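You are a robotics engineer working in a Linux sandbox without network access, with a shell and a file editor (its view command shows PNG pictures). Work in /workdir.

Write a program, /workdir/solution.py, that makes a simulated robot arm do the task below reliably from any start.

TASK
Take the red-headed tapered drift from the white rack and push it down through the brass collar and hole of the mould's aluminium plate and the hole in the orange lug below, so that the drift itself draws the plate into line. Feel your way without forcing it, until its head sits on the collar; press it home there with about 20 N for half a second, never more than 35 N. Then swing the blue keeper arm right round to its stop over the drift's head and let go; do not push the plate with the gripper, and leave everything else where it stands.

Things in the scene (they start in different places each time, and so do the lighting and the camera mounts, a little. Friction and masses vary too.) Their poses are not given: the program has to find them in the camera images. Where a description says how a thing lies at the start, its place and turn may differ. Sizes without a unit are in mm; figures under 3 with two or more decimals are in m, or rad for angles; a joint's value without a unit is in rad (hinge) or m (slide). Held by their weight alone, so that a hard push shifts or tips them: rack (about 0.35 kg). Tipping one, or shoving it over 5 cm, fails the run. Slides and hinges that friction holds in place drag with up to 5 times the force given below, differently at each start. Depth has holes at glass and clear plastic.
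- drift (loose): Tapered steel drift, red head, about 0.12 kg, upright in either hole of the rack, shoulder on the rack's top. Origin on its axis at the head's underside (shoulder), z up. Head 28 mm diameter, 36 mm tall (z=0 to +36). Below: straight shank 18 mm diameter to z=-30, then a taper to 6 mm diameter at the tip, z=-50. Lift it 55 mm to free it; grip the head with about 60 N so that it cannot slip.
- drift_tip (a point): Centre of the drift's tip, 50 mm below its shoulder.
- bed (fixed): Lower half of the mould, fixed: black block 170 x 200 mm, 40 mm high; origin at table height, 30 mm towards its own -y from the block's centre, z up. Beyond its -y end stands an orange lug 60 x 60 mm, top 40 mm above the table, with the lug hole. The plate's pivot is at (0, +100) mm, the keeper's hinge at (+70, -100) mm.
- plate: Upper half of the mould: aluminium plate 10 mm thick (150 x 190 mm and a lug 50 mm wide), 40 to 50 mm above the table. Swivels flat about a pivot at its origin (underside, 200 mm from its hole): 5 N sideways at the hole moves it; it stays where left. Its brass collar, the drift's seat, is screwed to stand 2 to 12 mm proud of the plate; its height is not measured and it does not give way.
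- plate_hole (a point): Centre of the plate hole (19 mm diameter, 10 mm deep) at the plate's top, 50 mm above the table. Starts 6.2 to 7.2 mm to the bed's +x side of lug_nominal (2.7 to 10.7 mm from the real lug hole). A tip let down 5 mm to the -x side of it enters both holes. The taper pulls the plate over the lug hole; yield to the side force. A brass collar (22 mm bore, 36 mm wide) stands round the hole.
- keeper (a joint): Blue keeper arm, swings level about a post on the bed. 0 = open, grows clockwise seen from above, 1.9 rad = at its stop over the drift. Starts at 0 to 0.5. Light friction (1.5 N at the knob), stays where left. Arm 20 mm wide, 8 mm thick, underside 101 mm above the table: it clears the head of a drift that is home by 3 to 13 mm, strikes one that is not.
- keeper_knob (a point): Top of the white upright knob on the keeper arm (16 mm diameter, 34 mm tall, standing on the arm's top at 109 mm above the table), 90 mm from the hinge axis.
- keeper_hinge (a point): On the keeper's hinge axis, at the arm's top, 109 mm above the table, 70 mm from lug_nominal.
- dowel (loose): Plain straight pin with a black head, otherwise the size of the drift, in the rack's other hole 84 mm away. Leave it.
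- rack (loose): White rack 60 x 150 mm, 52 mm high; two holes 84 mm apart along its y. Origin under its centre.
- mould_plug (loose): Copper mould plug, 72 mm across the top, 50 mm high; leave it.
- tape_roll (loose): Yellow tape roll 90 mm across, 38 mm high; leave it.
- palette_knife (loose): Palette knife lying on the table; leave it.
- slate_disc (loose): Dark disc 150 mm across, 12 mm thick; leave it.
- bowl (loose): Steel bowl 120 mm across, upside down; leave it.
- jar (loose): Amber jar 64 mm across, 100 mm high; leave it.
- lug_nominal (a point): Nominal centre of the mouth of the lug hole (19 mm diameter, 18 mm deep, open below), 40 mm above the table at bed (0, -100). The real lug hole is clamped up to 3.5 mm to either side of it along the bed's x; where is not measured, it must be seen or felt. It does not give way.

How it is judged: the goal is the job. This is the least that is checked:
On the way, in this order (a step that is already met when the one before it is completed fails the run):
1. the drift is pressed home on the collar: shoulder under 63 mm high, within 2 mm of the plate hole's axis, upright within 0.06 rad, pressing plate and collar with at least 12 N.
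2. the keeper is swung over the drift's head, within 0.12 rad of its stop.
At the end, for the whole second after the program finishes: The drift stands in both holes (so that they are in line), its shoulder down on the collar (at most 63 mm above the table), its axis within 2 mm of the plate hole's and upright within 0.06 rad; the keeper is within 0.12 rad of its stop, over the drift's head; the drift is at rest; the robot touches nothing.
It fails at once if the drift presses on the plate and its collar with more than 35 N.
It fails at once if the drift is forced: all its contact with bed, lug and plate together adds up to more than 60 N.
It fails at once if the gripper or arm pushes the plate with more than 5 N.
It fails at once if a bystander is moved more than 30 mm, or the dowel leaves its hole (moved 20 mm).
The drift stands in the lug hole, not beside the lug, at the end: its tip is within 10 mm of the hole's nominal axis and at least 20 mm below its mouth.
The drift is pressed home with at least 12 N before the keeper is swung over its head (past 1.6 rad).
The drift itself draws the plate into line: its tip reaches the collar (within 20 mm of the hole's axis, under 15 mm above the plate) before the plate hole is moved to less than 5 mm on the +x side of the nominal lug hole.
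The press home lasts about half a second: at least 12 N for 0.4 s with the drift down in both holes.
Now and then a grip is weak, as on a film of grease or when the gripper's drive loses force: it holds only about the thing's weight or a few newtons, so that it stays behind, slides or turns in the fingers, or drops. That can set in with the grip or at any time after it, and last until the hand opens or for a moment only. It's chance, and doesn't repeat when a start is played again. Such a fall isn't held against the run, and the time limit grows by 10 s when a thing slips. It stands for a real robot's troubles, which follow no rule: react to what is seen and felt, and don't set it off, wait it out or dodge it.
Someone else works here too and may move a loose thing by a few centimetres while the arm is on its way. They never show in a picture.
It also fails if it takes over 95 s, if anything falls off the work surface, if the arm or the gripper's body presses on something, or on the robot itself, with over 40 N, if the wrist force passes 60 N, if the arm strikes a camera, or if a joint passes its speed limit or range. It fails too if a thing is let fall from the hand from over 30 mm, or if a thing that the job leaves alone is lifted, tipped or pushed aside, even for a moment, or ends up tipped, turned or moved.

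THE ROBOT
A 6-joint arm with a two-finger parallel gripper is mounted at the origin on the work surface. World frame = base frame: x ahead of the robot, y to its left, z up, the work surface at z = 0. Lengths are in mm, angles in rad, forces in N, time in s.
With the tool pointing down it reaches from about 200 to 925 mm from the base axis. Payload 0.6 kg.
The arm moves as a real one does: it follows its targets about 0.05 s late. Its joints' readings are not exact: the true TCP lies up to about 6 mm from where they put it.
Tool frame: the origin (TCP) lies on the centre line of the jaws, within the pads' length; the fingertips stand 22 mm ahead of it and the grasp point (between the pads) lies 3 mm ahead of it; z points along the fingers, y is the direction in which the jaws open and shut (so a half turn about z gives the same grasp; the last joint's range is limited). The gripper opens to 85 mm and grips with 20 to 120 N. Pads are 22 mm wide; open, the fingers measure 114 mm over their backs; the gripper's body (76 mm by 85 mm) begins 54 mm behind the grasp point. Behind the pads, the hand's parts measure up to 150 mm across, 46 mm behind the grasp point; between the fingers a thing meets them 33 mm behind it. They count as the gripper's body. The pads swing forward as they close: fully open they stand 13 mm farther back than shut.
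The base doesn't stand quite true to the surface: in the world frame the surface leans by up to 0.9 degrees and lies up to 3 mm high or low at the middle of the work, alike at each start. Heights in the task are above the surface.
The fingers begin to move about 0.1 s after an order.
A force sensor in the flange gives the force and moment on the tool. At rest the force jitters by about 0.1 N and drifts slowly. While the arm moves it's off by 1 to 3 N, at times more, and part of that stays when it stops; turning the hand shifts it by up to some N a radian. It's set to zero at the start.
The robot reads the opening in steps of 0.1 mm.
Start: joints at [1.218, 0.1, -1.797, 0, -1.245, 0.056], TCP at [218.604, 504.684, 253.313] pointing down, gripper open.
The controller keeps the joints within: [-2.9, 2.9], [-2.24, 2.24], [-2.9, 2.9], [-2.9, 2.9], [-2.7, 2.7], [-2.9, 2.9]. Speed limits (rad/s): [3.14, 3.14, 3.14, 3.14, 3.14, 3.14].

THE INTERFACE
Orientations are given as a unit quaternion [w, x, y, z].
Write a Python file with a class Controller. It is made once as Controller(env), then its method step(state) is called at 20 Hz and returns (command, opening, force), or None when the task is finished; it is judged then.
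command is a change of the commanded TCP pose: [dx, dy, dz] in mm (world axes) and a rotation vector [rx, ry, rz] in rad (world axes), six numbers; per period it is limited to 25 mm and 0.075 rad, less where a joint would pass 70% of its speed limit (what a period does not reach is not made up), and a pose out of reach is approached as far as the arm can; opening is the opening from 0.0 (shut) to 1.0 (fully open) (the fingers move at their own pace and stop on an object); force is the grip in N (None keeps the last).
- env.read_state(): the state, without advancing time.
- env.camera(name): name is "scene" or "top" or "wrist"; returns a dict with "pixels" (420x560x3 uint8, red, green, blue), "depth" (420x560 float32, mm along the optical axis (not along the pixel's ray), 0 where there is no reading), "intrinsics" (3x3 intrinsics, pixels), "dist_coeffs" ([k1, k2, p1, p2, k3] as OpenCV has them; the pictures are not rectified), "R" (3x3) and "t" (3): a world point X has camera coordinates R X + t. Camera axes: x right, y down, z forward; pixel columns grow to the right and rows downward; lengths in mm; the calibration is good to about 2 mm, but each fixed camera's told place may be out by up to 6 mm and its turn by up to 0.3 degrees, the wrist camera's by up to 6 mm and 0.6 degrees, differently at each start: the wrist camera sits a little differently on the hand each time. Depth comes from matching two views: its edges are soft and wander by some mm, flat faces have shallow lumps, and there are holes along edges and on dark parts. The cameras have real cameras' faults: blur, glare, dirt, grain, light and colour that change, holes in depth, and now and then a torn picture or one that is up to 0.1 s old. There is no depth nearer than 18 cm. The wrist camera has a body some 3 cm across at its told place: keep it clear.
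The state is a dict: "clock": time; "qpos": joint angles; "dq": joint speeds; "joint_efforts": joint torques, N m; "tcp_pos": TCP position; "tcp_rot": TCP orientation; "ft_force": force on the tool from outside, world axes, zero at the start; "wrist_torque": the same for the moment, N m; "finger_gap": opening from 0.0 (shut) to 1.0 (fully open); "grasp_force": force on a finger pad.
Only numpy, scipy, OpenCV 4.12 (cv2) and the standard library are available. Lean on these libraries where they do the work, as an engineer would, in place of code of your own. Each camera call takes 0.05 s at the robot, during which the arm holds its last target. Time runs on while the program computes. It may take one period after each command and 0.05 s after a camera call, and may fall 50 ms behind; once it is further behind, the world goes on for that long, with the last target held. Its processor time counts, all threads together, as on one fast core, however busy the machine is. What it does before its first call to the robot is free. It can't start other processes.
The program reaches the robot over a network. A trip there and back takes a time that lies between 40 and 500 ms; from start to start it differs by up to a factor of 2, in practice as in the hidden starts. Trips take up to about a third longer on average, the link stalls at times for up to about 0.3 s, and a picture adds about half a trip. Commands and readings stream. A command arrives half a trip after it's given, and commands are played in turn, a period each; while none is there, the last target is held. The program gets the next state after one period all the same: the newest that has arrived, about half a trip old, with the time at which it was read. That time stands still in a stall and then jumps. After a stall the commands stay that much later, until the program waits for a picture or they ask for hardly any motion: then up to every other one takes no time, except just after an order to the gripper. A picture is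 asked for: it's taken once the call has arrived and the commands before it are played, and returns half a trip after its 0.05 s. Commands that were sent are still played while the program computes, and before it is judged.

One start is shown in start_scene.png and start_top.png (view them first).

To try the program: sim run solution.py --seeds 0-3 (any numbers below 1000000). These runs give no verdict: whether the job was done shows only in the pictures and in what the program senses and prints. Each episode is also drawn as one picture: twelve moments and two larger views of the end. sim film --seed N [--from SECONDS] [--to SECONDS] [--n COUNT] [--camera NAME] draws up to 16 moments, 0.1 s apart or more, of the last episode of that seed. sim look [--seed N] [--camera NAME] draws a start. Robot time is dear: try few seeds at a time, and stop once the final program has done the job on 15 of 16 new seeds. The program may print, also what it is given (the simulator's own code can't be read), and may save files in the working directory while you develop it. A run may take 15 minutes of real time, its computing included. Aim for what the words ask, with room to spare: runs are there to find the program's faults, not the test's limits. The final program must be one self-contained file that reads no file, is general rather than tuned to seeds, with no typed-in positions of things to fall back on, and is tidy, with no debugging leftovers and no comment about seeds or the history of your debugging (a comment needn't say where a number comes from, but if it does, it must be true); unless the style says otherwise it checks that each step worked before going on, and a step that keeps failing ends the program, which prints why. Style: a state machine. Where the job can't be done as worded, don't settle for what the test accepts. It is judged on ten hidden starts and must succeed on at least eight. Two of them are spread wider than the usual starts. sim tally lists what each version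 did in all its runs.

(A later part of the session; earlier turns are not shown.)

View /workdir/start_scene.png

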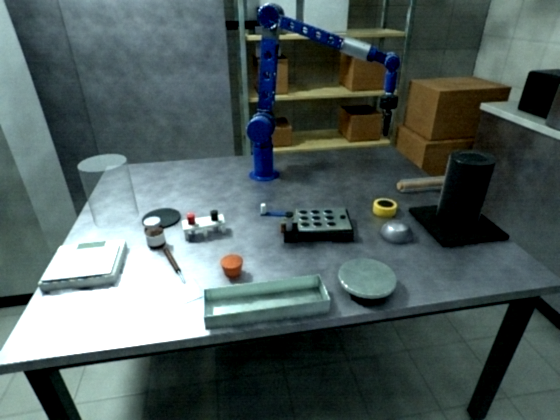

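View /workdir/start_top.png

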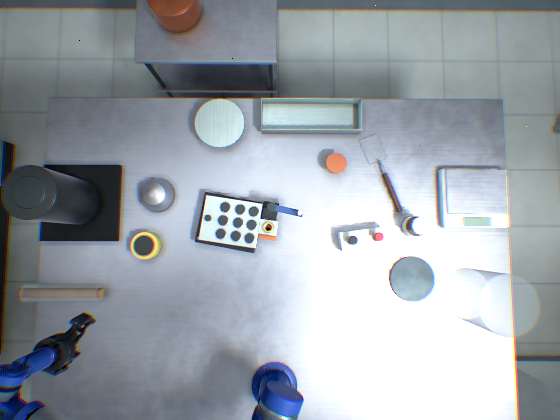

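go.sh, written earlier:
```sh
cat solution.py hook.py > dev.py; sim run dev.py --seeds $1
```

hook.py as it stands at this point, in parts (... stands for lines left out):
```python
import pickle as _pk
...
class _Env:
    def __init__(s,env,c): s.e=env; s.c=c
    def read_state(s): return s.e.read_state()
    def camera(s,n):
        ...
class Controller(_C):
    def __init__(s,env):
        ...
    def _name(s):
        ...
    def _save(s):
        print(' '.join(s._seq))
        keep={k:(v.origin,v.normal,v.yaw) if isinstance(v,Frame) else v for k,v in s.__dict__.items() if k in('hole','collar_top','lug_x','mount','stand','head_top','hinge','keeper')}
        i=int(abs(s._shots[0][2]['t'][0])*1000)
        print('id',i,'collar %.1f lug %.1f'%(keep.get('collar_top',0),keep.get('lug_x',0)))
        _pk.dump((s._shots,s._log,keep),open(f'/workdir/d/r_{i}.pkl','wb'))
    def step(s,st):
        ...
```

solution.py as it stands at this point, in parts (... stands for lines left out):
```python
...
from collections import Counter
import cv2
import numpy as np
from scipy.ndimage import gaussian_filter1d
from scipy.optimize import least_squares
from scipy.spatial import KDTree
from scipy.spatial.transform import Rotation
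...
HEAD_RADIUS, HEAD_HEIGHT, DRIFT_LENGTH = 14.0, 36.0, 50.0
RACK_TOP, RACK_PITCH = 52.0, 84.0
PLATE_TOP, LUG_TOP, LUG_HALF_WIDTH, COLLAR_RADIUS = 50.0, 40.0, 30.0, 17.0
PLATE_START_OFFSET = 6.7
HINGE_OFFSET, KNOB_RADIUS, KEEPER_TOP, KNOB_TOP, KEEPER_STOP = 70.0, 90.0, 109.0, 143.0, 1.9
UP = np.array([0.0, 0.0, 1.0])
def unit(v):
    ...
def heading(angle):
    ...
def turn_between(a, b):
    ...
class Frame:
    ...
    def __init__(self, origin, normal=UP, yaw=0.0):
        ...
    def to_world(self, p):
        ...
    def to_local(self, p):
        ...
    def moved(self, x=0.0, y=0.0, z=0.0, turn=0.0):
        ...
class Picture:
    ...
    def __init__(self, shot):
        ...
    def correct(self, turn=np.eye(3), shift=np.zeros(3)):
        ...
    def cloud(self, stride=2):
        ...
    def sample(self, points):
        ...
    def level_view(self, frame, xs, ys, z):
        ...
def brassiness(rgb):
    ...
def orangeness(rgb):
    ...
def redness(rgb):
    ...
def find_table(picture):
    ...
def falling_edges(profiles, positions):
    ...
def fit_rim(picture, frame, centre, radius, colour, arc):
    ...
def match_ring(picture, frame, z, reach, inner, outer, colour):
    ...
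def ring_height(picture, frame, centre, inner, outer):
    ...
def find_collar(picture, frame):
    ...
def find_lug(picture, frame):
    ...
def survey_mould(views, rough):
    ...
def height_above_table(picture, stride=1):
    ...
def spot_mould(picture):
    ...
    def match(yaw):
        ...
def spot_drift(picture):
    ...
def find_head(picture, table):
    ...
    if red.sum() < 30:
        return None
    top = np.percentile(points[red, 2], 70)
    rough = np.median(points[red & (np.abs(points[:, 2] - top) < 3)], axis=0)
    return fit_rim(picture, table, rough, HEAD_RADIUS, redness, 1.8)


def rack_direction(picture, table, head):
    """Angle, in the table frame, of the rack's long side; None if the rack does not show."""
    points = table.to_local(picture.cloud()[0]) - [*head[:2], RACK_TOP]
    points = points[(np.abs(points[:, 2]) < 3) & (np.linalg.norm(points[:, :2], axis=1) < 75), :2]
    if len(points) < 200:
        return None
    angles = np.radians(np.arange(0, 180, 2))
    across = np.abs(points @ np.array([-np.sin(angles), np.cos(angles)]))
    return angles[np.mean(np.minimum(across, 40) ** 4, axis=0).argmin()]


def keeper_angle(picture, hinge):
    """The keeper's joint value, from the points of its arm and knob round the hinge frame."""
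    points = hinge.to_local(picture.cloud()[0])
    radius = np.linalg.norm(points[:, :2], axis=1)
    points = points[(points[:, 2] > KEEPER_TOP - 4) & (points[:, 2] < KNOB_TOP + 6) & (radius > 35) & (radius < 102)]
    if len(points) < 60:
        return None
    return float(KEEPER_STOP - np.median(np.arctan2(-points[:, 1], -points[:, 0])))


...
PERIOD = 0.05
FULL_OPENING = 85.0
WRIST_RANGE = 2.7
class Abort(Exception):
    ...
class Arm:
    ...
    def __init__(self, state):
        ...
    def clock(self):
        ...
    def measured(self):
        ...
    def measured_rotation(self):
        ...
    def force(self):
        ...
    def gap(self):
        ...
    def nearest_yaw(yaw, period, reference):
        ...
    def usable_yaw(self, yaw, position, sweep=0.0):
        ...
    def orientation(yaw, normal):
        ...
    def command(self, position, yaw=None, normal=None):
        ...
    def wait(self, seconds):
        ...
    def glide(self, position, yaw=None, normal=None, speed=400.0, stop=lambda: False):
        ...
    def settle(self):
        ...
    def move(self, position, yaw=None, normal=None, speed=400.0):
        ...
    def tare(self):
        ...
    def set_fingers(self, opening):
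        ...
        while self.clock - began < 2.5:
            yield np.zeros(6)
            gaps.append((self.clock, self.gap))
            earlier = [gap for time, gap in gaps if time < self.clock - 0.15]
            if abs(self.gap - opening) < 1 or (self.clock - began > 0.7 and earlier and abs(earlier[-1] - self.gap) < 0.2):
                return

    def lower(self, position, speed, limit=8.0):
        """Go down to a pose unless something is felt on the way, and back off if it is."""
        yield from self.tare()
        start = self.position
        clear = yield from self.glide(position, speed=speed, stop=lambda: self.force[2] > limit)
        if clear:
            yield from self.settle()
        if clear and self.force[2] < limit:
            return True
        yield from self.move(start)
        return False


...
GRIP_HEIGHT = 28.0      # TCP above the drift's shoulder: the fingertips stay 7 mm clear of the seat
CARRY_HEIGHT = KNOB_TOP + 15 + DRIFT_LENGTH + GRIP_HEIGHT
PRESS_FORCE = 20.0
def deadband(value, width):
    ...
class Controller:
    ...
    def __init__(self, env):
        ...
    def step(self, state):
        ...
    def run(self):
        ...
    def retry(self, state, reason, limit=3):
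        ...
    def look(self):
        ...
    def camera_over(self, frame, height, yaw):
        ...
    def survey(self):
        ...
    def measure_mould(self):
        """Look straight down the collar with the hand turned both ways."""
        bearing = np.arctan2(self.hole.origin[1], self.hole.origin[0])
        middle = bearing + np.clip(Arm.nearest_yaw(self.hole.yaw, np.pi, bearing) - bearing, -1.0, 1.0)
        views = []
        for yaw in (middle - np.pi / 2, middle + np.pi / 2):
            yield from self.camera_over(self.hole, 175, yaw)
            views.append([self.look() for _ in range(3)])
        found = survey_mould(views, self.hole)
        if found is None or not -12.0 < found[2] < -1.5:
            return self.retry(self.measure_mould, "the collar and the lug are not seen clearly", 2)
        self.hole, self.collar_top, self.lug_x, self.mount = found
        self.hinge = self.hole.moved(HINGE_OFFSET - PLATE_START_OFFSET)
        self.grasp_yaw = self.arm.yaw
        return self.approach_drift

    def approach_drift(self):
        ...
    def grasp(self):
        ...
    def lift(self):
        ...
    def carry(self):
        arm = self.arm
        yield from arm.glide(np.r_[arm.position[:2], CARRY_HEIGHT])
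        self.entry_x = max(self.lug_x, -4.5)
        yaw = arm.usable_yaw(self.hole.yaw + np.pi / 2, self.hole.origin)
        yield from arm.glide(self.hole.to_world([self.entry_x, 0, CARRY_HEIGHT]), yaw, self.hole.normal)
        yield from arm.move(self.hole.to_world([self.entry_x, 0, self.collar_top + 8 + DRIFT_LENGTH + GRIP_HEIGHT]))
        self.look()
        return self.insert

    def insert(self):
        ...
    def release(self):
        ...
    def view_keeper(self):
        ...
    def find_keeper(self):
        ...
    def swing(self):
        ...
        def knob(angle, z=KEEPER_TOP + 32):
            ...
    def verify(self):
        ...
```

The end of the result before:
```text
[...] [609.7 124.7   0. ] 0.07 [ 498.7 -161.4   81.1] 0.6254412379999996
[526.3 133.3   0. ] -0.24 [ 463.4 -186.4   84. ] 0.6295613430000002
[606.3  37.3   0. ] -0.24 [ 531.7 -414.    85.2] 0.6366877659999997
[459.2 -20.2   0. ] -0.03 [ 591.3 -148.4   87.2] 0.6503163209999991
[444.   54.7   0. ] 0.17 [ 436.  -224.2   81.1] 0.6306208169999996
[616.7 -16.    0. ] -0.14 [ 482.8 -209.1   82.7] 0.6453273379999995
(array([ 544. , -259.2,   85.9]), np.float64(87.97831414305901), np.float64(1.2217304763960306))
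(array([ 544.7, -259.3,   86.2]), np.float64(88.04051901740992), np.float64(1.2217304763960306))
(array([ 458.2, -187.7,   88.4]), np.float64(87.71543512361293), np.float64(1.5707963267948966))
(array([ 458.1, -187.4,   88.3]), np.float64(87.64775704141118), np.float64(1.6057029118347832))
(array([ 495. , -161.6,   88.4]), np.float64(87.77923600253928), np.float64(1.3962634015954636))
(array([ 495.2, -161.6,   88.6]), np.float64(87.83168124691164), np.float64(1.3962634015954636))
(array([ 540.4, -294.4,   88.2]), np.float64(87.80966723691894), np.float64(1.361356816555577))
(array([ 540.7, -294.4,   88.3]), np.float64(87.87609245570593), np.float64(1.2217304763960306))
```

```bash
cd /workdir; bash go.sh 7-8
```

```text
seed 7: ran (52.06 s, 0.34 s of it while the program computed)
  peaks (forces smoothed over 0.04 s; joint_speed as a share of its limit): {'wrist_N': 17.39, 'joint_speed': 0.43}
  printed:
    head [-3.33 -1.19 93.44] keeper 0.13922778076512188
    stop at 2.0111111111111035
    keeper 1.8739356722055793
    Done: the drift is home and the keeper is at its stop.
    survey@0.0 measure_mould@0.1 approach_drift@8.2 grasp@10.5 lift@14.5 carry@16.1 insert@19.1 release@32.9 find_keeper@33.9 swing@35.6 verify@48.1 end@50.5
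    id 13448 collar 57.8 lug -3.4
seed 8: ran (50.06 s, 0.38 s of it while the program computed)
  peaks (forces smoothed over 0.04 s; joint_speed as a share of its limit): {'wrist_N': 18.95, 'joint_speed': 0.43}
  printed:
    head [-9.23 -0.41 93.97] keeper 0.32075223262942476
    stop at 1.9644444444444389
    keeper 1.8803769494718505
    Done: the drift is home and the keeper is at its stop.
    survey@0.0 measure_mould@0.1 approach_drift@8.0 grasp@10.5 lift@14.6 carry@16.2 insert@19.6 release@32.7 find_keeper@33.7 swing@35.4 verify@45.8 end@48.5
    id 26236 collar 58.1 lug -9.0
seed 7 drawn, picture: /workdir/pics/film_20_7.png
seed 8 drawn, picture: /workdir/pics/film_20_8.png
2 run
```

View /workdir/pics/film_20_8.png

```bash
cd /workdir; python3 -c "import matplotlib" ; cat > pl.py <<'E'
import pickle,sys,cv2,numpy as np
from solution import *
def chart(t,series,w=620,h=230,title=''):
    im=np.full((h,w,3),255,'u1'); lo=min(s.min() for s in series); hi=max(s.max() for s in series)+1e-3
    Y=lambda v:(h-15-(v-lo)/(hi-lo)*(h-30)); X=lambda v:35+(v-t[0])/(t[-1]-t[0])*(w-40)
    step=[s for s in (.1,.2,.5,1,2,5,10,20,50) if (hi-lo)/s<10][0]
    for g in np.arange(np.ceil(lo/step)*step,hi,step):
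        cv2.line(im,(35,int(Y(g))),(w,int(Y(g))),(220,)*3); cv2.putText(im,'%g'%round(g,2),(0,int(Y(g))+4),0,.4,(0,0,0))
    for g in np.arange(np.ceil(t[0]),t[-1]):
        cv2.line(im,(int(X(g)),0),(int(X(g)),h),(230,)*3); cv2.putText(im,'%d'%g,(int(X(g)),h-2),0,.35,(0,0,0))
    for s,c in zip(series,[(0,0,255),(0,160,0),(255,0,0),(150,150,255),(120,220,120),(255,180,150)]):
        cv2.polylines(im,[np.c_[X(t),Y(s)].astype('i4')],False,c,1,cv2.LINE_AA)
    cv2.putText(im,title,(60,12),0,.5,(0,0,0)); return im
def load(i):
    sh,log,k=pickle.load(open(f'd/r_{i}.pkl','rb')); return sh,log,k
if __name__=='__main__':
    names=sys.argv[1].split(','); rows=[]
    for i in sys.argv[2:]:
        sh,log,k=load(i); H=Frame(*k['hole']); L=[l for l in log if l[0] in names][6:]
        t=np.array([l[1]['clock'] for l in L]); F=np.array([l[1]['ft_force']-l[3] for l in L])@H.axes
        P=H.to_local([l[1]['tcp_pos'] for l in L]); C=H.to_local([l[2] for l in L])
        z=P[:,2]-GRIP_HEIGHT-k['collar_top']; zc=C[:,2]-GRIP_HEIGHT-k['collar_top']
        rows.append(np.hstack([chart(t,F.T,title=f'{i} F'),chart(t,[P[:,0]-k['lug_x'],P[:,1],np.minimum(z,4),C[:,0]-k['lug_x'],C[:,1],np.minimum(zc,4)],title='x-lug,y,z-seat lug %.1f collar %.1f'%(k['lug_x'],k['collar_top'])),chart(t,[z+k['collar_top']-50,np.array([l[1]['finger_gap']*85 for l in L]),np.array([l[1]['grasp_force'] for l in L])],title='tip z, gap, grip')]))
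    cv2.imwrite('m.png',np.vstack(rows))
E
python3 pl.py insert,release 13448 26236
cat > sh.py <<'E'
import sys,cv2,numpy as np,pickle
ims=[]
for i in sys.argv[2:]:
    sh=pickle.load(open(f'd/r_{i}.pkl','rb'))[0]
    for n,s,k,st in sh:
        if s in sys.argv[1].split(','):
            im=k['pixels'][...,::-1].copy(); cv2.putText(im,'%s %s %.1f'%(i,s,st['clock']),(5,15),0,.55,(0,255,0),2); ims.append(im)
while len(ims)%4: ims.append(ims[0]*0)
cv2.imwrite('z.png',np.vstack([np.hstack(ims[j:j+4]) for j in range(0,len(ims),4)]))
E
python3 sh.py grasp,lift,carry,find_keeper,verify,approach_drift 13448 26236
```

View /workdir/m.png

View /workdir/z.png

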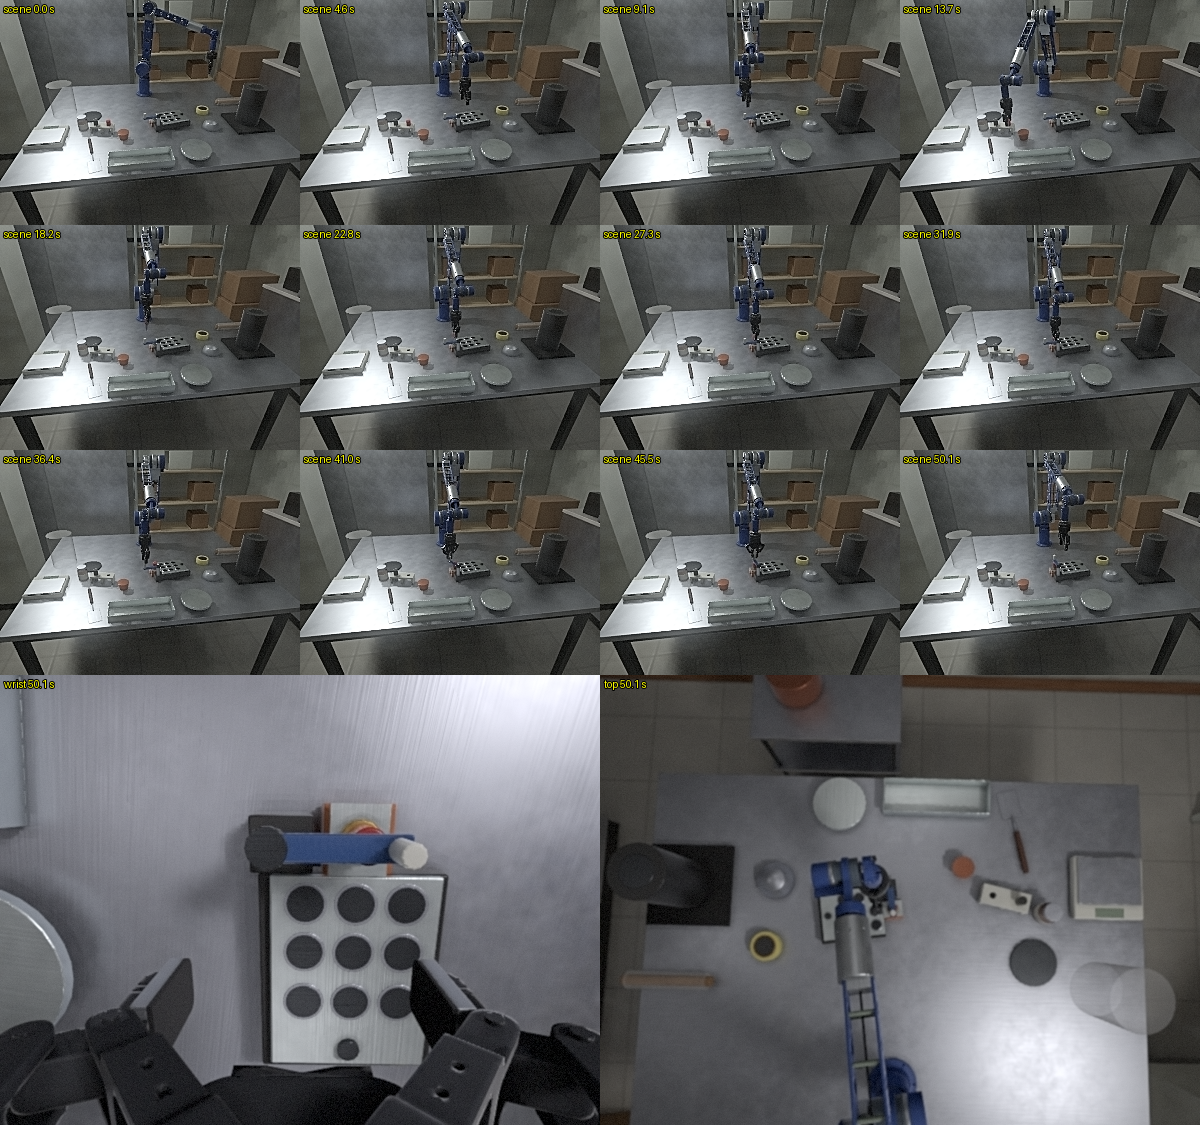

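```text
Traceback (most recent call last):
  File "<string>", line 1, in <module>
    import matplotlib
ModuleNotFoundError: No module named 'matplotlib'
```

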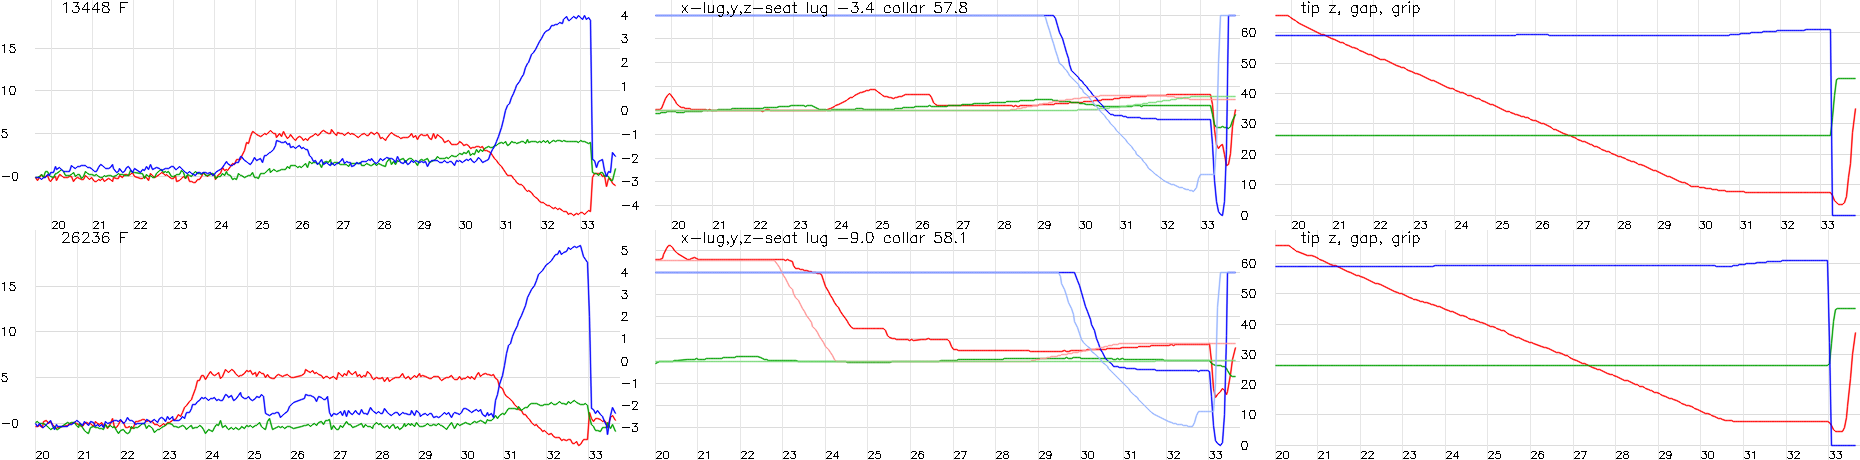

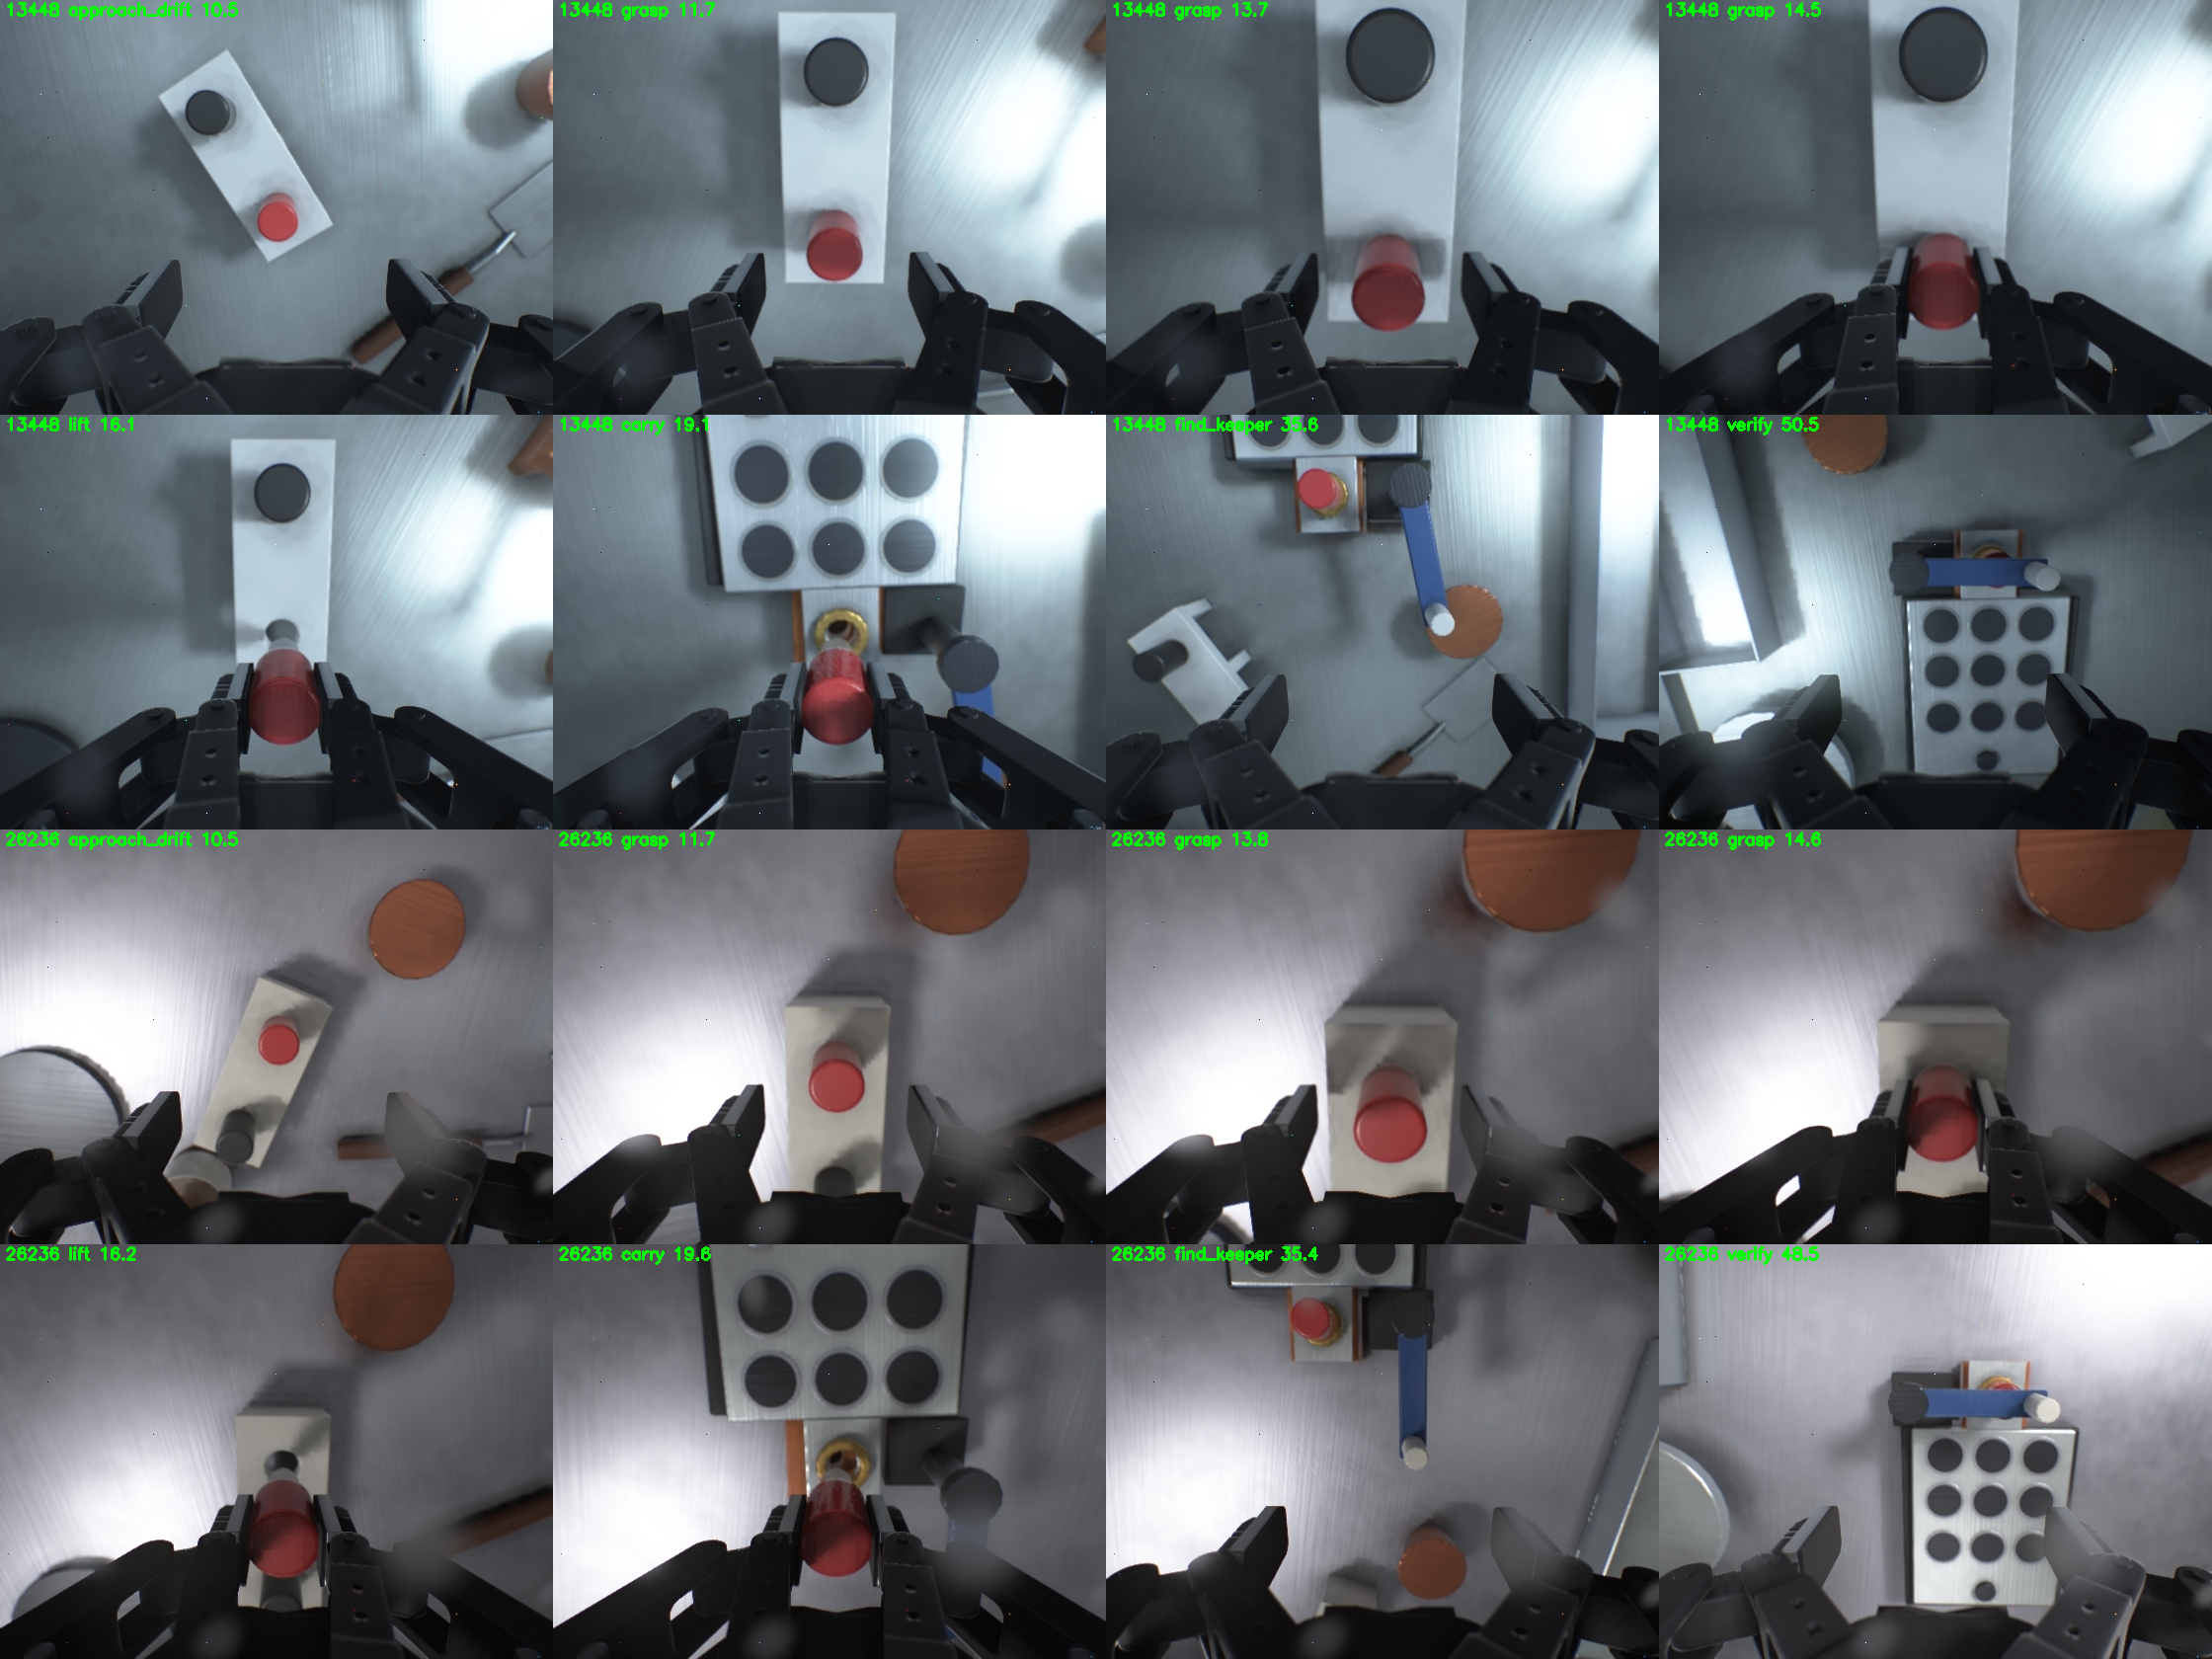

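```bash
cd /workdir; cat > pk.py <<'E'
from pl import *
rows=[]
for i in sys.argv[1:]:
    sh,log,k=load(i); H=Frame(*k['hinge']); L=[l for l in log if l[0]=='swing'][50:]
    t=np.array([l[1]['clock'] for l in L]); F=np.array([l[1]['ft_force'] for l in L])@H.axes; F-=F[0]
    P=H.to_local([l[1]['tcp_pos'] for l in L]); C=H.to_local([l[2] for l in L])
    an=lambda P:1.9-np.arctan2(-P[:,1],-P[:,0])
    rows.append(np.hstack([chart(t,F.T,title=f'{i} F'),chart(t,[np.maximum(an(P),1.7)*10,np.maximum(an(C),1.7)*10],title='angle*10'),chart(t,[np.array([l[1]['finger_gap']*85 for l in L]),np.array([l[1]['grasp_force'] for l in L])])]))
cv2.imwrite('m.png',np.vstack(rows))
E
python3 pk.py 13448 26236
cat > t2.py <<'E'
from pl import *
np.set_printoptions(precision=2,suppress=True)
ims=[]
for i in sys.argv[1:]:
    sh,log,k=load(i)
    for n,s,raw,st in sh:
        if s in('grasp','lift','carry') and st['finger_gap']<.5:
            p=Picture(raw).correct(*k['mount']); R=Rotation.from_quat(np.roll(st['tcp_rot'],-1)).as_matrix()
            f=Frame(st['tcp_pos'],-R[:,2],np.arctan2(R[1,0],R[0,0]))
            print(i,s,fit_rim(p,f,[0,0,8],14,redness,1.0))
            ims.append(cv2.resize(raw['pixels'][190:350,220:350,::-1],None,fx=2.5,fy=2.5,interpolation=cv2.INTER_CUBIC))
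cv2.imwrite('z.png',np.hstack(ims))
E
python3 t2.py 13448 26236
```

View /workdir/m.png

View /workdir/z.png

```text
13448 grasp None
13448 lift None
13448 carry None
26236 grasp [ 0.28 -0.11  8.  ]
26236 lift [ 0.39 -0.04  8.  ]
26236 carry [-0.11 -0.16  8.  ]
```

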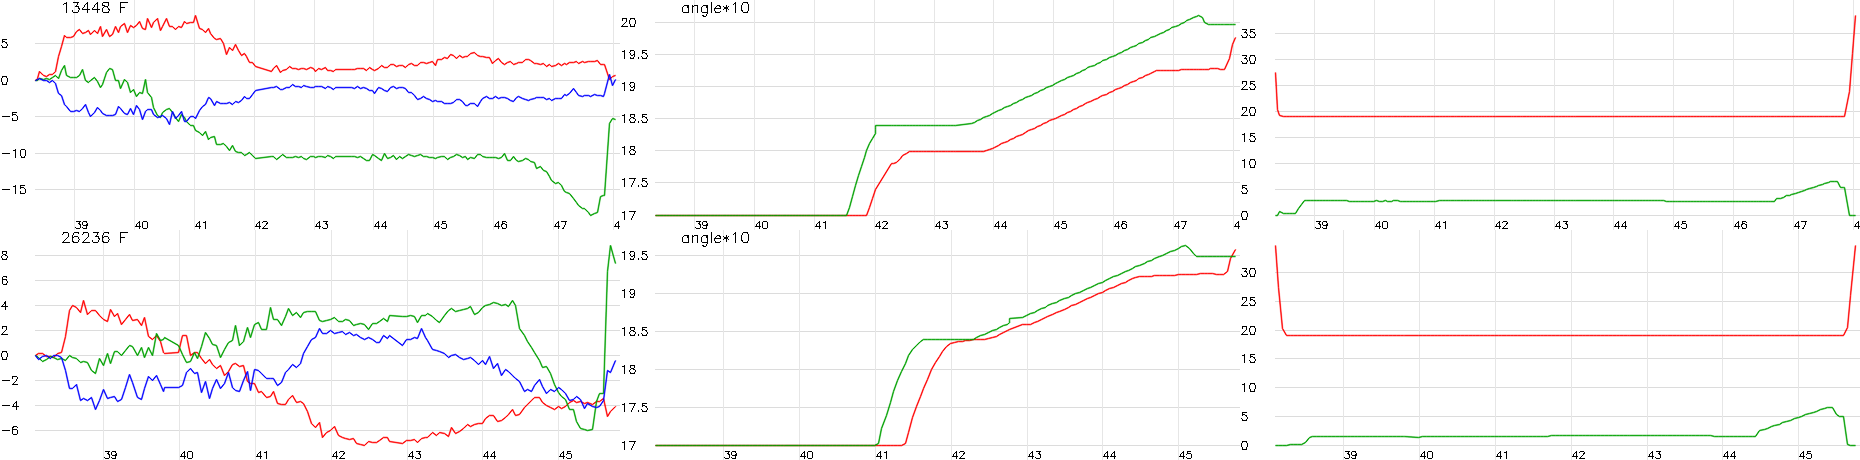

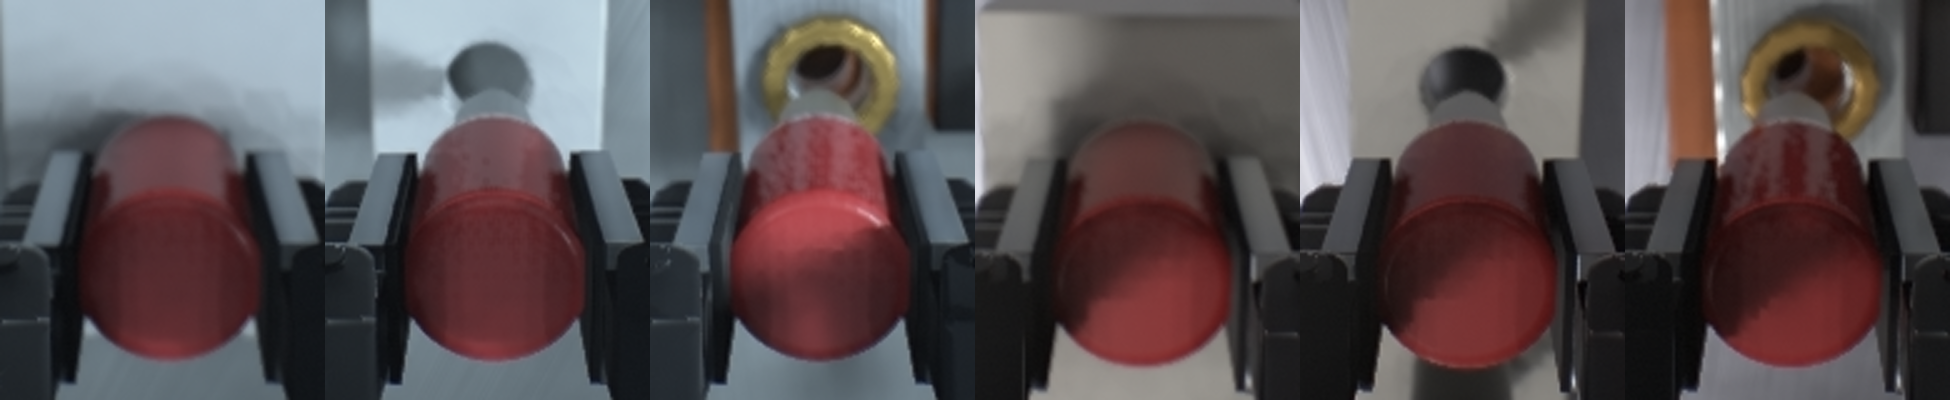

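```bash
cd /workdir; python3 - <<'E'
s=open('solution.py').read()
a=s.index("def rack_direction"); b=s.index("def keeper_angle")
s=s[:a]+'''def clearest_yaw(picture, table, head, preferred):
    """The hand's yaw, as near the preferred one as may be, that keeps the fingers off other things."""
    points = table.to_local(picture.cloud()[0]) - head
    radius = np.linalg.norm(points[:, :2], axis=1)
    points = points[(points[:, 2] > 8 - HEAD_HEIGHT) & (radius > 24) & (radius < 80)]

    def cost(yaw):
        x, y = np.abs(points @ heading(yaw)), np.abs(points @ heading(yaw + np.pi / 2))
        return np.sum((x < 28) & (y < 65)) / 20 + abs(yaw - preferred)

    return min(preferred + np.radians(np.arange(-90, 90, 15)), key=cost)


def head_in_hand(picture, hand):
    """Height of the top of the held head above the TCP, from its far rim; None if it is not there."""
    z, y = np.meshgrid(np.arange(-30, 32, 0.2), np.arange(-3.0, 3.5))
    rgb = picture.sample(hand.to_world(np.dstack([np.full_like(z, -HEAD_RADIUS), y, z])))
    profile = np.median(redness(rgb) / (rgb[..., 0] + 30), axis=0)
    if profile.max() < 0.15:
        return None
    return float(z[0, np.nonzero(profile > 0.55 * profile.max())[0][-1]])


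'''+s[b:]
a=s.index("    def lower(self"); 
s=s[:a]+'''    def relax(self):
        """Take the load off a contact: the arm is springy, so put the target where the hand is."""
        yield from self.glide(self.measured, speed=25)
        yield from self.wait(0.25)

    def rise(self, height):
        if self.position[2] < height:
            yield from self.glide(np.r_[self.position[:2], height])

    def lower(self, position, speed=50.0, limit=6.0):
        """Go down to a pose; False if something is felt on the way."""
        yield from self.tare()
        if (yield from self.glide(position, speed=speed, stop=lambda: self.force[2] > limit)):
            yield from self.settle()
            if self.force[2] < limit:
                return True
        yield from self.relax()
        return False


# ---------------------------------------------------------------- job

GRIP_HEIGHT = 29.5      # TCP above the drift's shoulder: the fingertips stay 9 mm clear of the seat
GRIP_OPENING = 48.0
VIEW_HEIGHT = 185.0     # TCP height that clears the knob and gives depth on the drift's head
CARRY_HEIGHT = KNOB_TOP + 20 + DRIFT_LENGTH + GRIP_HEIGHT
PRESS_FORCE, PRESS_TIME = 20.0, 0.5
SIDE_FORCE_LIMIT = 27.0
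ENTRY_X = -4.5          # the tip enters the plate hole this far towards the lug hole, at most


def deadband(value, width):
    return np.sign(value) * np.maximum(np.abs(value) - width, 0)


class Controller:
    """State machine. A state is a generator of arm commands that returns the next state."""

    def __init__(self, env):
        self.env = env
        self.arm = None
        self.machine = self.run()
        self.failures = Counter()
        self.mount = ()
        self.pressed = False

    def step(self, state):
        self.arm = self.arm or Arm(state)
        self.arm.state = state
        command = next(self.machine, None)
        if command is None:
            return None
        return command, self.arm.opening / FULL_OPENING, self.arm.grip

    def run(self):
        state = self.survey
        try:
            while state:
                state = yield from state()
            print("Done: the drift is home and the keeper is at its stop.")
        except Abort as reason:
            print(f"Gave up in state '{state.__name__}': {reason}.")

    def retry(self, state, reason, limit=3):
        """Count a failed check and name the state that deals with it."""
        self.failures[reason] += 1
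        if self.failures[reason] > limit:
            raise Abort(reason)
        print(f"{self.arm.clock:.1f} s: {reason}; going to '{state.__name__}'.")
        return state

    # ---- sensing

    def look(self):
        return Picture(self.env.camera("wrist")).correct(*self.mount)

    def camera_over(self, frame, height, yaw):
        """Move so that the wrist camera is above the frame's origin, the TCP at this height."""
        offset = Arm.orientation(yaw, UP).apply(self.camera_offset) * [1, 1, 0]
        yield from self.arm.move(frame.to_world([0, 0, height]) - offset, yaw, frame.normal)

    def holding(self):
        return abs(self.arm.gap - 2 * HEAD_RADIUS) < 5

    def held_head(self):
        """Height of the held head's top above the TCP, from two pictures that agree; or None."""
        readings = []
        while len(readings) < 4 and self.holding():
            picture = self.look()
            tcp = self.env.read_state()["tcp_pos"]
            height = head_in_hand(picture, Frame(tcp, self.arm.normal, self.arm.yaw))
            if height is not None and any(h is not None and abs(h - height) < 1.5 for h in [self.head_as_gripped] + readings):
                return height
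            readings.append(height)
        return readings[-1] if self.holding() else None

    def measure_slide(self):
        """Update how far the drift has slid down in the fingers; False if it is gone."""
        height = self.held_head()
        if height is not None:
            slide = self.head_as_gripped - height
            self.slide = slide if abs(slide) > 2 else 0.0
        return height is not None

    def shoulder(self):
        """Where the held drift's shoulder is, in the frame under the plate hole."""
        return self.hole.to_local(self.arm.measured) - (GRIP_HEIGHT + self.slide) * UP

    def tcp_for(self, x, y, shoulder):
        return self.hole.to_world([x, y, shoulder + GRIP_HEIGHT + self.slide])

    # ---- states: finding things

    def survey(self):
        """Find the mould and the drift roughly in the overhead picture."""
        yield from self.arm.wait(0.1)
        picture = Picture(self.env.camera("top"))
        self.hole, self.drift = spot_mould(picture), spot_drift(picture)
        if self.hole is None or self.drift is None:
            return self.retry(self.survey, "the mould or the drift is not seen from above", 6)
        self.camera_offset = self.arm.rotation.inv().apply(self.look().centre - self.arm.position)
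        self.parking = self.arm.position, self.arm.yaw
        return self.measure_mould

    def measure_mould(self):
        """Look straight down the collar with the hand turned both ways."""
        bearing = np.arctan2(self.hole.origin[1], self.hole.origin[0])
        middle = bearing + np.clip(Arm.nearest_yaw(self.hole.yaw, np.pi, bearing) - bearing, -1.0, 1.0)
        views = []
        for yaw in (middle - np.pi / 2, middle + np.pi / 2):
            yield from self.camera_over(self.hole, VIEW_HEIGHT - 5, yaw)
            views.append([self.look() for _ in range(3)])
        found = survey_mould(views, self.hole)
        if found is None or not -12.0 < found[2] < -1.5:
            return self.retry(self.measure_mould, "the collar and the lug are not seen clearly", 2)
        self.hole, self.collar_top, self.lug_x, self.mount = found
        self.hinge = self.hole.moved(HINGE_OFFSET - PLATE_START_OFFSET)
        return self.find_drift

    def search(self):
        """Take the arm out of the overhead camera's way and look for the drift again."""
        arm = self.arm
        arm.opening = FULL_OPENING
        yield from arm.rise(VIEW_HEIGHT)
        yield from arm.move(*self.parking, UP)
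        self.drift = spot_drift(Picture(self.env.camera("top")))
        if self.drift is None:
            return self.retry(self.search, "the drift is not seen from above")
        return self.find_drift

    def find_drift(self):
        """Go over the drift, in the rack or in the mould, and measure its head."""
        arm = self.arm
        in_mould = np.linalg.norm(self.hole.to_local(self.drift)[:2]) < 35
        place = np.array([*self.drift[:2], VIEW_HEIGHT + (35 if in_mould else 0)])
        yaw = arm.usable_yaw(self.hole.yaw + np.pi / 2, place)
        yield from arm.rise(VIEW_HEIGHT)
        yield from arm.move(place, yaw, self.hole.normal)
        picture = self.look()
        table = self.hole if in_mould else find_table(picture)
        head = find_head(picture, table) if table else None
        if head is None:
            self.failures["looks"] += 1
            return self.retry(self.find_drift if self.failures["looks"] % 2 else self.search,
                              "no upright drift is seen from the hand", 6)
        self.drift = table.to_world(head)
        if in_mould:
            lean = head - [self.lug_x, 0, LUG_TOP]
            self.stand = Frame(self.drift, unit(self.hole.axes @ (lean * [0.5, 1, 1])), yaw)
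        else:
            self.stand = Frame(self.drift, table.normal, clearest_yaw(picture, table, head, yaw))
        self.in_mould = in_mould
        return self.grasp

    # ---- states: fetching the drift

    def grasp(self):
        """Come down on the head, checking on the way that it is still there, and close on it."""
        arm = self.arm
        arm.opening = GRIP_OPENING
        yaw = arm.usable_yaw(self.stand.yaw, self.stand.origin)
        yield from arm.move(self.stand.to_world([0, 0, 30]), yaw, self.stand.normal)
        head = fit_rim(self.look(), self.stand, [0, 0, 0], HEAD_RADIUS, redness, 1.8)
        if head is None:
            return self.retry(self.find_drift, "the drift is not where it was")
        self.stand = self.stand.moved(*head)
        if not (yield from arm.lower(self.stand.to_world([0, 0, GRIP_HEIGHT - HEAD_HEIGHT]))):
            return self.retry(self.find_drift, "the fingers met something beside the drift")
        head = fit_rim(self.look(), self.stand, [0, 0, 0], HEAD_RADIUS, redness, 1.8)
        if head is None or np.linalg.norm(head) > 2.5:
            return self.retry(self.find_drift, "the head is not between the fingers")
        yield from arm.set_fingers(0.0)
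        self.slide, self.head_as_gripped = 0.0, None
        self.head_as_gripped = self.held_head()
        if self.head_as_gripped is None:
            return self.retry(self.let_go, "the fingers did not close on the head")
        return self.straighten if self.in_mould else self.lift

    def let_go(self):
        """Leave the drift standing where it is, to take a fresh grip."""
        yield from self.arm.relax()
        yield from self.arm.set_fingers(GRIP_OPENING)
        self.drift = self.arm.position
        return self.find_drift

    def lift(self):
        """Draw the drift out of the rack and check that it came along."""
        arm = self.arm
        gripped_at = arm.position
        yield from arm.move(gripped_at + 58 * self.stand.normal, speed=120)
        if not self.measure_slide():
            return self.retry(self.let_go, "the drift stayed behind")
        if self.slide:
            yield from arm.lower(gripped_at + max(self.slide, 0) * self.stand.normal)
            return self.retry(self.let_go, "the drift slid in the fingers")
        return self.carry

    def carry(self):
        """Take the drift over the keeper's knob and hold it above the collar."""
        arm = self.arm
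        yaw = arm.usable_yaw(self.hole.yaw + np.pi / 2, self.hole.origin)
        x = max(self.lug_x, ENTRY_X)
        yield from arm.rise(CARRY_HEIGHT)
        if (yield from arm.glide(self.hole.to_world([x, 0, CARRY_HEIGHT]), yaw, self.hole.normal,
                                 stop=lambda: not self.holding())):
            yield from arm.move(self.tcp_for(x, 0, self.collar_top + DRIFT_LENGTH + 28))
            if self.measure_slide():
                self.aim = np.zeros(2)
                return self.insert
        return self.retry(self.search, "the drift fell from the hand")

    def straighten(self):
        """Bring a drift gripped in the mould upright, turning it about the lug hole."""
        height = self.shoulder()[2]
        x = self.lug_x if height - DRIFT_LENGTH < LUG_TOP else max(self.lug_x, ENTRY_X)
        if height > self.collar_top + 3:
            yield from self.arm.tare()
            yield from self.arm.glide(self.tcp_for(x, 0, height + 2), normal=self.hole.normal, speed=20,
                                      stop=lambda: np.linalg.norm(self.arm.force) > SIDE_FORCE_LIMIT)
        self.aim = np.zeros(2)
        return self.insert

    # ---- states: the mould

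    def insert(self):
        """Feel the drift down through both holes until its head meets the collar.

        The tip enters the plate hole on the lug hole's side and is kept over the lug hole against
        the plate's drag, so the taper draws the plate in. Once the shank is in the lug, the hand
        gives way to any side force."""
        arm = self.arm
        if self.shoulder()[2] - DRIFT_LENGTH > self.collar_top or self.in_mould:
            yield from arm.tare()
        z = self.hole.to_local(arm.position)[2] - GRIP_HEIGHT - self.slide
        give = np.zeros(2)
        lowest, lowest_at, last_clock = np.inf, arm.clock, -1.0
        while True:
            force, (x, _, shoulder) = arm.force @ self.hole.axes, self.shoulder()
            tip, left = shoulder - DRIFT_LENGTH, shoulder - self.collar_top
            if not self.holding() or left < -2:
                return self.retry(self.let_go, "the drift slipped on its way down")
            if left < 2 and force[2] > 8:
                return self.press
            if shoulder < lowest - 0.5:
                lowest, lowest_at = shoulder, arm.clock
            elif arm.clock - lowest_at > 2.5:
                return self.retry(self.unstick, "the drift does not go further down", 5)
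            fresh, last_clock = arm.clock > last_clock, arm.clock
            goal = np.interp(tip, [LUG_TOP + 4, PLATE_TOP - 0.5], [self.lug_x, max(self.lug_x, ENTRY_X)]) + self.aim[0]
            shank_in_lug = tip < LUG_TOP - 21
            velocity = 0.25 * deadband(force[:2], 2.0)
            if not shank_in_lug and force[0] > -2:
                velocity[0] = min(2.0 * deadband(goal - x, 0.5), 4.0)
                velocity[0] = max(velocity[0], 0.3 * (force[0] - SIDE_FORCE_LIMIT))
            if tip > self.collar_top + 10:
                speed = 30.0
            elif left < 3 or (LUG_TOP < tip < LUG_TOP + 4 and abs(goal - x) > 2.5):
                speed = 3.0 if left < 3 else 1.0
            else:
                speed = 7.0
            allowed = 10.0 + 0.5 * min(abs(force[0]), SIDE_FORCE_LIMIT) + (6.0 if tip < LUG_TOP - 3 else 0.0)
            if fresh:
                give += PERIOD * velocity
                z -= PERIOD * np.clip((allowed - force[2]) * max(0.5, speed / 15), -5.0, speed)
            yield arm.command(self.tcp_for(goal + give[0], self.aim[1] + give[1], z))

    def unstick(self):
        """The drift is held up: find out why and try again."""
        arm = self.arm
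        yield from arm.relax()
        before = self.slide
        if not self.measure_slide() or self.shoulder()[2] - DRIFT_LENGTH < LUG_TOP - 4:
            return self.let_go
        tries = self.failures["the drift does not go further down"]
        if abs(self.slide - before) < 2:
            self.aim = 3.0 * heading(np.pi / 2 * (1, 3, 0, 2)[(tries - 1) % 4])[:2]
        yield from arm.glide(arm.position + 8 * self.hole.normal, speed=40)
        yield from arm.move(self.tcp_for(max(self.lug_x, ENTRY_X) + self.aim[0], self.aim[1],
                                         self.collar_top + DRIFT_LENGTH + 5), speed=60)
        return self.insert

    def press(self):
        """Hold the head on the collar with the set force."""
        arm = self.arm
        began, since, last_clock = arm.clock, None, -1.0
        while since is None or arm.clock - since < PRESS_TIME:
            force = arm.force @ self.hole.axes
            if not self.holding() or self.shoulder()[2] < self.collar_top - 2 or arm.clock - began > 5:
                return self.retry(self.let_go, "the grip gave way under the press")
            since = (since or arm.clock) if force[2] > PRESS_FORCE - 3 else None
            velocity = np.r_[0.15 * deadband(force[:2], 3.0), np.clip(0.45 * (force[2] - PRESS_FORCE), -3, 3)]
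            fresh, last_clock = arm.clock > last_clock, arm.clock
            yield arm.command(arm.position + fresh * PERIOD * self.hole.axes @ velocity)
        return self.release

    def release(self):
        yield from self.arm.relax()
        yield from self.arm.set_fingers(GRIP_OPENING)
        self.drift = self.arm.position
        return self.check_home

    def check_home(self):
        """See that the head stands on the collar, in line with the lug hole."""
        arm = self.arm
        yield from arm.rise(VIEW_HEIGHT)
        arm.opening = FULL_OPENING
        yield from self.camera_over(self.hinge.moved(-30, -25), VIEW_HEIGHT + 45, arm.yaw)
        head = find_head(self.look(), self.hole)
        if head is None:
            return self.retry(self.check_home, "the seated drift is not seen")
        print("head", head - [self.lug_x, 0, self.collar_top + HEAD_HEIGHT])
        if head[2] > self.collar_top + HEAD_HEIGHT + 2:
            return self.retry(self.find_drift, "the head is not down on the collar")
        return self.find_keeper

    # ---- states: the keeper

    def find_keeper(self):
        yield from self.arm.wait(PERIOD)
        self.keeper = keeper_angle(self.look(), self.hinge)
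        if self.keeper is None:
            return self.retry(self.find_keeper, "the keeper is not seen")
        return self.swing

    def swing(self):
        """Cage the knob loosely between the pads and lead it round until the stop is felt."""
        arm, hinge, start = self.arm, self.hinge, self.keeper
        yaw = arm.usable_yaw(hinge.yaw + KEEPER_STOP - start, hinge.origin, start - KEEPER_STOP)

        def knob(angle, height=KEEPER_TOP + 32):
            return hinge.to_world(KNOB_RADIUS * heading(np.pi + KEEPER_STOP - angle) + height * UP)

        arm.opening = GRIP_OPENING
        yield from arm.move(knob(start, KNOB_TOP + 28), yaw)
        if not (yield from arm.lower(knob(start))):
            return self.retry(self.check_keeper, "the fingers met something beside the knob")
        yield from arm.set_fingers(19.0)
        angle, near_stop = start, max(start, KEEPER_STOP - 0.06)
        for t in np.linspace(0, 1, round((near_stop - start) * 1.5 / 0.7 / PERIOD) + 6)[1:]:
            if np.linalg.norm(arm.force) > 28:
                break
            angle = start + (near_stop - start) * t * t * (3 - 2 * t)
            yield arm.command(knob(angle), yaw + start - angle)
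        else:
            yield from arm.wait(0.4)
            yield from arm.tare()
            while angle < KEEPER_STOP + 0.18 and -arm.force @ hinge.axes[:, 1] < 6:
                angle += 6.0 / KNOB_RADIUS * PERIOD
                yield arm.command(knob(angle), yaw + start - angle)
        yield from arm.relax()
        yield from arm.set_fingers(GRIP_OPENING)
        return self.check_keeper

    def check_keeper(self):
        """Withdraw and see that the keeper is at its stop."""
        arm = self.arm
        yield from arm.rise(VIEW_HEIGHT)
        arm.opening = FULL_OPENING
        yield from self.camera_over(self.hinge.moved(-45, -10), VIEW_HEIGHT + 55, arm.yaw)
        self.keeper = keeper_angle(self.look(), self.hinge)
        print("keeper", self.keeper)
        if self.keeper is None:
            return self.retry(self.check_keeper, "the keeper is not seen")
        if self.keeper < KEEPER_STOP - 0.07:
            return self.retry(self.swing, "the keeper is short of its stop", 2)
        return None
'''
open('solution.py','w').write(s)
E
cat > t2.py <<'E'
from pl import *
np.set_printoptions(precision=2,suppress=True)
for i in sys.argv[1:]:
    sh,log,k=load(i)
    for n,s,raw,st in sh:
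        if s in('grasp','lift','carry'):
            p=Picture(raw).correct(*k['mount']); R=Rotation.from_quat(np.roll(st['tcp_rot'],-1)).as_matrix()
            f=Frame(st['tcp_pos'],-R[:,2],np.arctan2(R[1,0],R[0,0]))
            print(i,s,round(st['finger_gap']*85),head_in_hand(p,f),fit_rim(p,f,[0,0,8],14,redness,1.8))
E
python3 t2.py 13448 26236
```

```text
13448 grasp 62 None None
13448 grasp 62 7.599999999999866 [-0.67 -0.22  8.  ]
13448 grasp 26 6.399999999999871 [ 0.35 -1.01  8.  ]
13448 lift 26 6.399999999999871 [ 0.36 -0.95  8.  ]
13448 carry 26 6.399999999999871 [ 0.39 -1.1   8.  ]
26236 grasp 62 None None
26236 grasp 62 7.599999999999866 [-0.4  -0.45  8.  ]
26236 grasp 26 6.799999999999869 [-0.1 -0.1  8. ]
26236 lift 26 7.399999999999864 [-0.15 -0.04  8.  ]
26236 carry 26 6.999999999999872 [ 0.02 -0.11  8.  ]
```

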